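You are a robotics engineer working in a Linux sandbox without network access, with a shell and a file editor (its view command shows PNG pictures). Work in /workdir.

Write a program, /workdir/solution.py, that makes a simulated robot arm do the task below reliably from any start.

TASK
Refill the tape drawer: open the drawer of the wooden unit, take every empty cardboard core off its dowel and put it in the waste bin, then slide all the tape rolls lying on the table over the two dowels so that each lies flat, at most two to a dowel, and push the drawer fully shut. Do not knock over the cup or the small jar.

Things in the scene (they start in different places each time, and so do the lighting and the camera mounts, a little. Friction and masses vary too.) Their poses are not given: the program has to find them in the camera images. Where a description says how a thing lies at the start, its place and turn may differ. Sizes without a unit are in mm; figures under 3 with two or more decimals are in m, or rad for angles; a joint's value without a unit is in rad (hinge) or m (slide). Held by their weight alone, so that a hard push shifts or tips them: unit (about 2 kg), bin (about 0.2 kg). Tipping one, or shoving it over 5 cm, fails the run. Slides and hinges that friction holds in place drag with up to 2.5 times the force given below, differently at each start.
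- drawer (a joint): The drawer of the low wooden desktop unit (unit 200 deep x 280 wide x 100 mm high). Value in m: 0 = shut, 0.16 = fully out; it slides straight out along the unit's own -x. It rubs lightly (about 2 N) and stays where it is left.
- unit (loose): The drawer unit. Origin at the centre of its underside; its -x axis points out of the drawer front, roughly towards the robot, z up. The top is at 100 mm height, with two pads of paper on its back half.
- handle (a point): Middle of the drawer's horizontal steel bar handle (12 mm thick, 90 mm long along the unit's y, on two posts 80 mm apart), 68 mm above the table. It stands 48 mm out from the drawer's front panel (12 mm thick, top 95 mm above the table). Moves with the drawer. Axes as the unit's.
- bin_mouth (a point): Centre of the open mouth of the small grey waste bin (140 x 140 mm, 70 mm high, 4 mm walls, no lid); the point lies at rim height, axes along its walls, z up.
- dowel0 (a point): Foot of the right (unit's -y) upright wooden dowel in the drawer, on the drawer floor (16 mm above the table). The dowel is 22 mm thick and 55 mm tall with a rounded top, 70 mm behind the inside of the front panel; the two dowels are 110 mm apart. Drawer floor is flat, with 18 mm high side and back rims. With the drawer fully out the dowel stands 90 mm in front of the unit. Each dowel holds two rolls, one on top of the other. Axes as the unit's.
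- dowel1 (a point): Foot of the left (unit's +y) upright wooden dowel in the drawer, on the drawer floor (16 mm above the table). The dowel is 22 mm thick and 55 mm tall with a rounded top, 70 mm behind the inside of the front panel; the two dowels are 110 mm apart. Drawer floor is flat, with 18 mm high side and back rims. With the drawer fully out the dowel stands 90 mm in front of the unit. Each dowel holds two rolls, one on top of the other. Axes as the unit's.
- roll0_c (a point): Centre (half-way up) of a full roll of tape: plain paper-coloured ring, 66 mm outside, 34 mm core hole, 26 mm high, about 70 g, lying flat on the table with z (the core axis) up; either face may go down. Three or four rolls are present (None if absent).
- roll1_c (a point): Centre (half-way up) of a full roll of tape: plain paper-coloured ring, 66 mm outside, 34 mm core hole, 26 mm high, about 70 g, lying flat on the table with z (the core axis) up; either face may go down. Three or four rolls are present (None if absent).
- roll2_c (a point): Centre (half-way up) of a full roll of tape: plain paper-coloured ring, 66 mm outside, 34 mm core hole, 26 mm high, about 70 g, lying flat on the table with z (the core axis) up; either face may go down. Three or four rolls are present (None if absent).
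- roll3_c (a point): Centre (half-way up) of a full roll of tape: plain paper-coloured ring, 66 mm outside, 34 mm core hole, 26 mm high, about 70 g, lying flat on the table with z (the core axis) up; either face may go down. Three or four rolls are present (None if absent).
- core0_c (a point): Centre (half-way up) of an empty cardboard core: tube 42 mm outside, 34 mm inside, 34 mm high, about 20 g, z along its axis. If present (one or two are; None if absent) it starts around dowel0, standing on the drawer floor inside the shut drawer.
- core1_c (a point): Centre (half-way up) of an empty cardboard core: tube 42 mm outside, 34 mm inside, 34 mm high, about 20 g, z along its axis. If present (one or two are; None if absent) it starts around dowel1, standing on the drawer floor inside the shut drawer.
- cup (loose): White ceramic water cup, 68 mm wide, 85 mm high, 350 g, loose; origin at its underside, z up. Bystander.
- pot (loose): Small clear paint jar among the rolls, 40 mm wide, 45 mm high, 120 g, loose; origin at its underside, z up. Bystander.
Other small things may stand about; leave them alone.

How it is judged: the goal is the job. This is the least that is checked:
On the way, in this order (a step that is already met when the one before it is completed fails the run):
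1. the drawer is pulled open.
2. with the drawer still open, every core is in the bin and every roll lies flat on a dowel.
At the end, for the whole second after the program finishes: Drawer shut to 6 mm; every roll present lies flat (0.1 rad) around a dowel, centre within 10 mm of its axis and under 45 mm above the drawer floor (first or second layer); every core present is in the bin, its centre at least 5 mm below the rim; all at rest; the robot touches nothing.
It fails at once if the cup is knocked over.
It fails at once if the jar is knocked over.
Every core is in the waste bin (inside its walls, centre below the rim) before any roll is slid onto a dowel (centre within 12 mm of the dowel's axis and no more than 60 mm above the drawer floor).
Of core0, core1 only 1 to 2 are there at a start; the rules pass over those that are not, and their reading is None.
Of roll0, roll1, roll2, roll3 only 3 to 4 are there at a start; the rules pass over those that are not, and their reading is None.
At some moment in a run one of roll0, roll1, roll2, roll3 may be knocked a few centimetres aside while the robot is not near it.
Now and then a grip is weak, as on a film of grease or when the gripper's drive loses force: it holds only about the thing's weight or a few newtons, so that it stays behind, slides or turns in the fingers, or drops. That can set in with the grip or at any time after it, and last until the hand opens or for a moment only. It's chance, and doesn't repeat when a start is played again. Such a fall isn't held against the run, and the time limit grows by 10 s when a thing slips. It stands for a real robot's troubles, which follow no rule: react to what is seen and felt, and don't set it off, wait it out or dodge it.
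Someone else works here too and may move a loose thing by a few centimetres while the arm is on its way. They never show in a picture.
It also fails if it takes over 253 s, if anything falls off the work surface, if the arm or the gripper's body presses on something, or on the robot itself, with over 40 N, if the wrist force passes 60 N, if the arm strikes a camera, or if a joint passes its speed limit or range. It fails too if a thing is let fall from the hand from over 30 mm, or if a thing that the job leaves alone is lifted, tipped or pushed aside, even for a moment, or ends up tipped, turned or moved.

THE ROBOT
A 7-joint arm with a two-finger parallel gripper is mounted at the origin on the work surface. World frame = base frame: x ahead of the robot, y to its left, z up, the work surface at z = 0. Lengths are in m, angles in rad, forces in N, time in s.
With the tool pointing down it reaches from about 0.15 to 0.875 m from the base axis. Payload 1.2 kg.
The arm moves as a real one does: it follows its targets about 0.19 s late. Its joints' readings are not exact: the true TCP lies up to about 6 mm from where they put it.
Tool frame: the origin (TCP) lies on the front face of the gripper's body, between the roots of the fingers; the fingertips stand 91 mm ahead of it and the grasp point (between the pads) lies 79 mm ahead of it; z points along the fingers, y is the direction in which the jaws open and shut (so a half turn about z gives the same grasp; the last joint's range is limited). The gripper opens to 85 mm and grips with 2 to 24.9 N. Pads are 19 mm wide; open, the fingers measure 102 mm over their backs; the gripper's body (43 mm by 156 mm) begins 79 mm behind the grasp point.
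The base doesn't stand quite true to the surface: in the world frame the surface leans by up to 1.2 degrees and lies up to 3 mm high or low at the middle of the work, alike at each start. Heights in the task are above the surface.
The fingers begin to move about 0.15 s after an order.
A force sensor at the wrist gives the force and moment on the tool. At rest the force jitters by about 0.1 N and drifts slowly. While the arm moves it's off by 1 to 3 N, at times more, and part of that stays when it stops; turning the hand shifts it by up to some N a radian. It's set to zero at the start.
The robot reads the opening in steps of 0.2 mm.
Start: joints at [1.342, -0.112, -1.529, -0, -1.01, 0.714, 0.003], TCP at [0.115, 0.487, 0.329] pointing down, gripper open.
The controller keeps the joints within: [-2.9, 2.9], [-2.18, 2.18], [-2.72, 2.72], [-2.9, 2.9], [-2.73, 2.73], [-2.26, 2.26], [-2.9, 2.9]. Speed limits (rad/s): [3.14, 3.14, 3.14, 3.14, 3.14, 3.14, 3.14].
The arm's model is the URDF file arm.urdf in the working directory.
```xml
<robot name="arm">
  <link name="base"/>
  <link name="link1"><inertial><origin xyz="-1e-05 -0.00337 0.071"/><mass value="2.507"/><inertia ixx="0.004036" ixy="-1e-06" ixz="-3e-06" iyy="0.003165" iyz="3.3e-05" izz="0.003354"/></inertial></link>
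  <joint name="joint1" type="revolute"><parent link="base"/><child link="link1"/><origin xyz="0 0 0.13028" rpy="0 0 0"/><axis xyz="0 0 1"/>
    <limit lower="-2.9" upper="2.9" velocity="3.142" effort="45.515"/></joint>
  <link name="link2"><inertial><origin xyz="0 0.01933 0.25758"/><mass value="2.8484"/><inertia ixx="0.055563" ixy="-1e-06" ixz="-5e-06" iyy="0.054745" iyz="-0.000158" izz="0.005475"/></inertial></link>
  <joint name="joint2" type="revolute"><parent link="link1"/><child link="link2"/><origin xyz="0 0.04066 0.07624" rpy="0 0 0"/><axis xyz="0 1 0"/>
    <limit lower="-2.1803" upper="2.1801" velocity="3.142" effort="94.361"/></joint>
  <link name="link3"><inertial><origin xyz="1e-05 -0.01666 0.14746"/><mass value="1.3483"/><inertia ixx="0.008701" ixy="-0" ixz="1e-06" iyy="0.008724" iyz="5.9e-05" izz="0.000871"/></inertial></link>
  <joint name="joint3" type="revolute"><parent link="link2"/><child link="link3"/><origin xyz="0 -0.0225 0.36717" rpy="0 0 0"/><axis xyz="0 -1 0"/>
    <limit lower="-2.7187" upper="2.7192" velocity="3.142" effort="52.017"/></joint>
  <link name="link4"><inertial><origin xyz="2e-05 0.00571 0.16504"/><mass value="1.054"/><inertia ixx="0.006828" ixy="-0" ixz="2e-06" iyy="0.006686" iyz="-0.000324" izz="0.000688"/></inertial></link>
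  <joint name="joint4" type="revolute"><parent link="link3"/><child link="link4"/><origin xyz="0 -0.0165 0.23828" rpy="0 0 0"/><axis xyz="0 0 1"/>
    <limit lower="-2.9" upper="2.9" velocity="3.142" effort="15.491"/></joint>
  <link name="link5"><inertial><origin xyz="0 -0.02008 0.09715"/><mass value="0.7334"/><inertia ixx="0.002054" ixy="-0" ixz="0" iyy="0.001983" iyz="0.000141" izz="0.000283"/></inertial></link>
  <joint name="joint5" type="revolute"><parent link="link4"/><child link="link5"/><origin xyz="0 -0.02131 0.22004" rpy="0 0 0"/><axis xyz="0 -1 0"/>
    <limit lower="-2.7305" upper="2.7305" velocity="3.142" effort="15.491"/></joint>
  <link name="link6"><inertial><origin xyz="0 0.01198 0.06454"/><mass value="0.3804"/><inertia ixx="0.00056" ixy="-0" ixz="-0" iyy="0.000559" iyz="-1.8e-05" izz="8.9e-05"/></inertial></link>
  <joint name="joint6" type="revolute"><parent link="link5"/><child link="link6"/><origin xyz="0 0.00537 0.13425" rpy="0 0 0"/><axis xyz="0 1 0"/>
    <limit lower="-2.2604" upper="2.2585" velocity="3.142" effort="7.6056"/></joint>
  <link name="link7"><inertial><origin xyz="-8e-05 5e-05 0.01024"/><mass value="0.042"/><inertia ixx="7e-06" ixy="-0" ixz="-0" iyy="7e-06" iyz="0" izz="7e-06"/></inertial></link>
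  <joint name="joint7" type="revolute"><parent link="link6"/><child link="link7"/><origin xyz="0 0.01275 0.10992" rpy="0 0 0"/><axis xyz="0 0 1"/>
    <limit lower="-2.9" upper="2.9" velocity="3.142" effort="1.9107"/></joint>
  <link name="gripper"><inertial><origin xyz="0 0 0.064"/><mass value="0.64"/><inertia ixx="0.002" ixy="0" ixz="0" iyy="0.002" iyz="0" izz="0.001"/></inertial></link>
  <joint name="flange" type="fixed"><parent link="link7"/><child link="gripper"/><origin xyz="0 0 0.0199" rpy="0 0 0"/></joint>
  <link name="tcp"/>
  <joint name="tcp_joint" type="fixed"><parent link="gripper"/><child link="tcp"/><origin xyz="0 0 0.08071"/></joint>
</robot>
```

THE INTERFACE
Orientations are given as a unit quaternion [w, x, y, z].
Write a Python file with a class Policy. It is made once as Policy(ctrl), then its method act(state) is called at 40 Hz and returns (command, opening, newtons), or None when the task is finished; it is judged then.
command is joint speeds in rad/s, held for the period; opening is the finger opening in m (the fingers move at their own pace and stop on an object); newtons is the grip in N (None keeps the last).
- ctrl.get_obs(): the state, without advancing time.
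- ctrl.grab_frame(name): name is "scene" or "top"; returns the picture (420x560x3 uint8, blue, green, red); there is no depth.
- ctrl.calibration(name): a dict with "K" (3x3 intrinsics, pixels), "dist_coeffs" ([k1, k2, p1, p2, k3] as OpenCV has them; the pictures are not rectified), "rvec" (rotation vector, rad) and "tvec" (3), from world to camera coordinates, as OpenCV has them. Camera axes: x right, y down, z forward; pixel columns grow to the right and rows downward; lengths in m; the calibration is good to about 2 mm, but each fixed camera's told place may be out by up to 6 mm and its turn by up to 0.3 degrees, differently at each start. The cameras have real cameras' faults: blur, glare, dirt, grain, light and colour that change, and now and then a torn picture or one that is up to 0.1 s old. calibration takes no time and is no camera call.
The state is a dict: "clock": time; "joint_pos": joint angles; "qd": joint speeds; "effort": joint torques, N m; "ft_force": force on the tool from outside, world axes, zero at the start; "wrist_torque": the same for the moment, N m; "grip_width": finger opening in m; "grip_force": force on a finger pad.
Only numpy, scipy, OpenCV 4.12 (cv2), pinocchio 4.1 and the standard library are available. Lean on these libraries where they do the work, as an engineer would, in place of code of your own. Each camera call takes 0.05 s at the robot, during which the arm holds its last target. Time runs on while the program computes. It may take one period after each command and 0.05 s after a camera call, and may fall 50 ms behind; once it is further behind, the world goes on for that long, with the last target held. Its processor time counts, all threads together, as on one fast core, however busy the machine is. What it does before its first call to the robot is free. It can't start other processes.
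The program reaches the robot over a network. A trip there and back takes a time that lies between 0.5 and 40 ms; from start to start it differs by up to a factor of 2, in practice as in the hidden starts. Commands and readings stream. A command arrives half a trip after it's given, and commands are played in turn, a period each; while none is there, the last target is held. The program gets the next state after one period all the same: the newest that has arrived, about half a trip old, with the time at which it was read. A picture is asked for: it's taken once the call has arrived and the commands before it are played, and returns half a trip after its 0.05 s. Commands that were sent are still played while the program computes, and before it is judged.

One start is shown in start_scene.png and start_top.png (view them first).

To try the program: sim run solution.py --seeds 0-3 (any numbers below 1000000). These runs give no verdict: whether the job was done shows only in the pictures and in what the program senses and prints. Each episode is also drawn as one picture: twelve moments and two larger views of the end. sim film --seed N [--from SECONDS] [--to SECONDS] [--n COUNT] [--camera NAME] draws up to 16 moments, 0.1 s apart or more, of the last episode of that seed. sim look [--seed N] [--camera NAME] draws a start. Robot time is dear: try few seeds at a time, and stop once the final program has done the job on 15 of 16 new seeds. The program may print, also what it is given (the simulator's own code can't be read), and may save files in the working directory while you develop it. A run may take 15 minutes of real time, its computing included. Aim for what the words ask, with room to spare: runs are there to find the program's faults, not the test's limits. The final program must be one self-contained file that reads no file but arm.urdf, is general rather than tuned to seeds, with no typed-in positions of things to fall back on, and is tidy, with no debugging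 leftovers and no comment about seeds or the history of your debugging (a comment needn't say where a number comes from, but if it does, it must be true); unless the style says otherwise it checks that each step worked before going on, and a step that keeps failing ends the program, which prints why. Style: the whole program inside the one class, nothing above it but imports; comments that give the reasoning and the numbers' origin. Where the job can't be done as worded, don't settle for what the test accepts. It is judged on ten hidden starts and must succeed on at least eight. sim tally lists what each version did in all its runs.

View /workdir/start_scene.png

View /workdir/start_top.png

```bash
cd /workdir; ls -la; sim --help; sim run --help; sim look --help; sim film --help; nproc; python3 -c "import cv2,scipy,pinocchio,numpy;print(cv2.__version__,scipy.__version__,numpy.__version__)"; python3 -c "import matplotlib"
```

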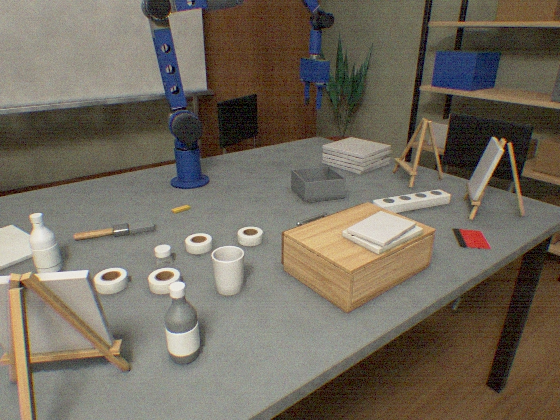

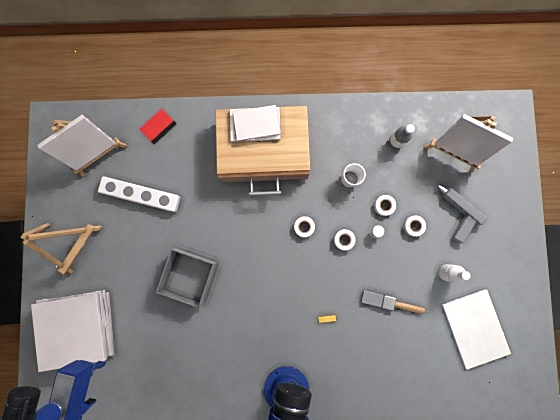

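```text
total 788
drwxr-xr-x  3 agent agent   4096 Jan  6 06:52 .
drwxr-xr-x 23 root  root    4096 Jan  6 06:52 ..
-rw-r--r--  1 agent agent   3453 Jan  1  1970 arm.urdf
drwxr-xr-x  2 agent agent   4096 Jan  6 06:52 pics
-rw-r--r--  1 agent agent 475928 Jan  1  1970 start_scene.png
-rw-r--r--  1 agent agent 310475 Jan  1  1970 start_top.png
usage: sim [-h] {run,look,film,tally} ...

positional arguments:
  {run,look,film,tally}

options:
  -h, --help            show this help message and exit
usage: sim run [-h] [--seeds SEEDS] [--film] program

positional arguments:
  program

options:
  -h, --help     show this help message and exit
  --seeds SEEDS
  --film
usage: sim look [-h] [--seed SEED] [--camera CAMERA]

options:
  -h, --help       show this help message and exit
  --seed SEED
  --camera CAMERA
usage: sim film [-h] [--seed SEED] [--from START] [--to STOP] [--n N]
                [--camera CAMERA]

options:
  -h, --help       show this help message and exit
  --seed SEED
  --from START
  --to STOP
  --n N
  --camera CAMERA
4
4.12.0 1.16.1 2.3.5
Traceback (most recent call last):
  File "<string>", line 1, in <module>
    import matplotlib
ModuleNotFoundError: No module named 'matplotlib'
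```

```bash
cd /workdir; for s in 1 2 3; do sim look --seed $s --camera top; done; sim look --seed 1; ls pics; sim tally
mkdir -p dev data; cat > dev/grab.py <<'E'
import numpy as np, pickle, time
class Policy:
    def __init__(s, ctrl):
        s.c=ctrl; s.n=0
    def act(s, st):
        d={'st':st}
        for n in ('top','scene'):
            d[n+'_cal']=s.c.calibration(n)
            d[n]=[s.c.grab_frame(n) for i in range(5)]
        print(st); print(d['top_cal'], d['scene_cal'])
        pickle.dump(d,open('data/g_%d.pkl'%(time.time()*1000),'wb'))
        return None
E
time sim run dev/grab.py --seeds 0-1; ls data pics
```

```text
picture: /workdir/pics/look_1.png
picture: /workdir/pics/look_2.png
picture: /workdir/pics/look_3.png
picture: /workdir/pics/look_4.png
look_1.png
look_2.png
look_3.png
look_4.png
no runs yet
seed 0: ran (1.81 s)
  peaks (forces smoothed over 0.04 s; joint_speed as a share of its limit): {'wrist_N': 0.23, 'joint_speed': 0.01}
  printed:
    {'clock': 0.0, 'joint_pos': array([ 1.34329864e+00, -1.07849328e-01, -1.53376857e+00,  3.10725222e-05,
           -1.01560026e+00,  7.11074030e-01,  3.45083766e-03]), 'qd': array([-1.88081845e-03,  2.92103817e-04, -3.32767431e-03, -2.72386476e-04,
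           -6.24584811e-03,  7.78703061e-03,  3.45221395e-06]), 'effort': array([ -0.03773024, -12.74475901,  15.27598487,  -0.50279452,
             1.27131635,   0.03091141,   0.01847238]), 'ft_force': array([0., 0., 0.]), 'wrist_torque': array([-0.00215695, -0.0013952 , -0.0032444 ]), 'grip_force': 0.0, 'grip_width': 0.084534}
    {'K': array([[379.715  ,   0.     , 279.8675 ],
           [  0.     , 379.2775 , 208.49375],
           [  0.     ,   0.     ,   1.     ]]), 'dist_coeffs': array([-0.05389,  0.05909, -0.00084,  0.00067, -0.01916]), 'rvec': array([ 2.16026232, -2.17468467,  0.13818834]), 'tvec': array([-0.01153583,  0.57019978,  1.14449744])} {'K': array([[403.4275    ,   0.        , 281.775     ],
           [  0.        , 403.29916667, 209.22583333],
           [  0.        ,   0.        ,   1.        ]]), 'dist_coeffs': array([ 7.630e-03, -4.988e-02, -9.000e-05, -4.700e-04,  3.309e-02]), 'rvec': array([ 1.89325268,  0.93108584, -0.56655904]), 'tvec': array([-0.33619086, -0.14836916,  1.44854434])}
seed 1: ran (1.82 s)
  peaks (forces smoothed over 0.04 s; joint_speed as a share of its limit): {'wrist_N': 0.23, 'joint_speed': 0.01}
  printed:
    {'clock': 0.0, 'joint_pos': array([ 1.34332956e+00, -1.07820997e-01, -1.53381168e+00,  3.00900624e-07,
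           -1.01559152e+00,  7.11155799e-01,  3.38973369e-03]), 'qd': array([-0.00165495,  0.00086574, -0.00038074,  0.00106386, -0.00605196,
            0.00661458,  0.00044598]), 'effort': array([ -0.03503735, -12.72472136,  15.28561771,  -0.47894194,
             1.28916564,   0.03860728,   0.01815865]), 'ft_force': array([0., 0., 0.]), 'wrist_torque': array([ 0.0032016 , -0.00732512,  0.00216721]), 'grip_force': 0.0, 'grip_width': 0.084534}
    {'K': array([[379.715  ,   0.     , 279.8675 ],
           [  0.     , 379.2775 , 208.49375],
           [  0.     ,   0.     ,   1.     ]]), 'dist_coeffs': array([-0.05389,  0.05909, -0.00084,  0.00067, -0.01916]), 'rvec': array([ 2.13915363, -2.18159322,  0.14307329]), 'tvec': array([0.01056201, 0.56588896, 1.16232008])} {'K': array([[403.4275    ,   0.        , 281.775     ],
           [  0.        , 403.29916667, 209.22583333],
           [  0.        ,   0.        ,   1.        ]]), 'dist_coeffs': array([ 7.630e-03, -4.988e-02, -9.000e-05, -4.700e-04,  3.309e-02]), 'rvec': array([ 1.86556757,  0.89765169, -0.5618515 ]), 'tvec': array([-0.35150684, -0.13514348,  1.44306717])}
2 run
data:
g_1799218365255.pkl
g_1799218365897.pkl

pics:
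look_1.png
look_2.png
look_3.png
look_4.png

real	0m8.029s
user	0m0.029s
sys	0m0.013s
```

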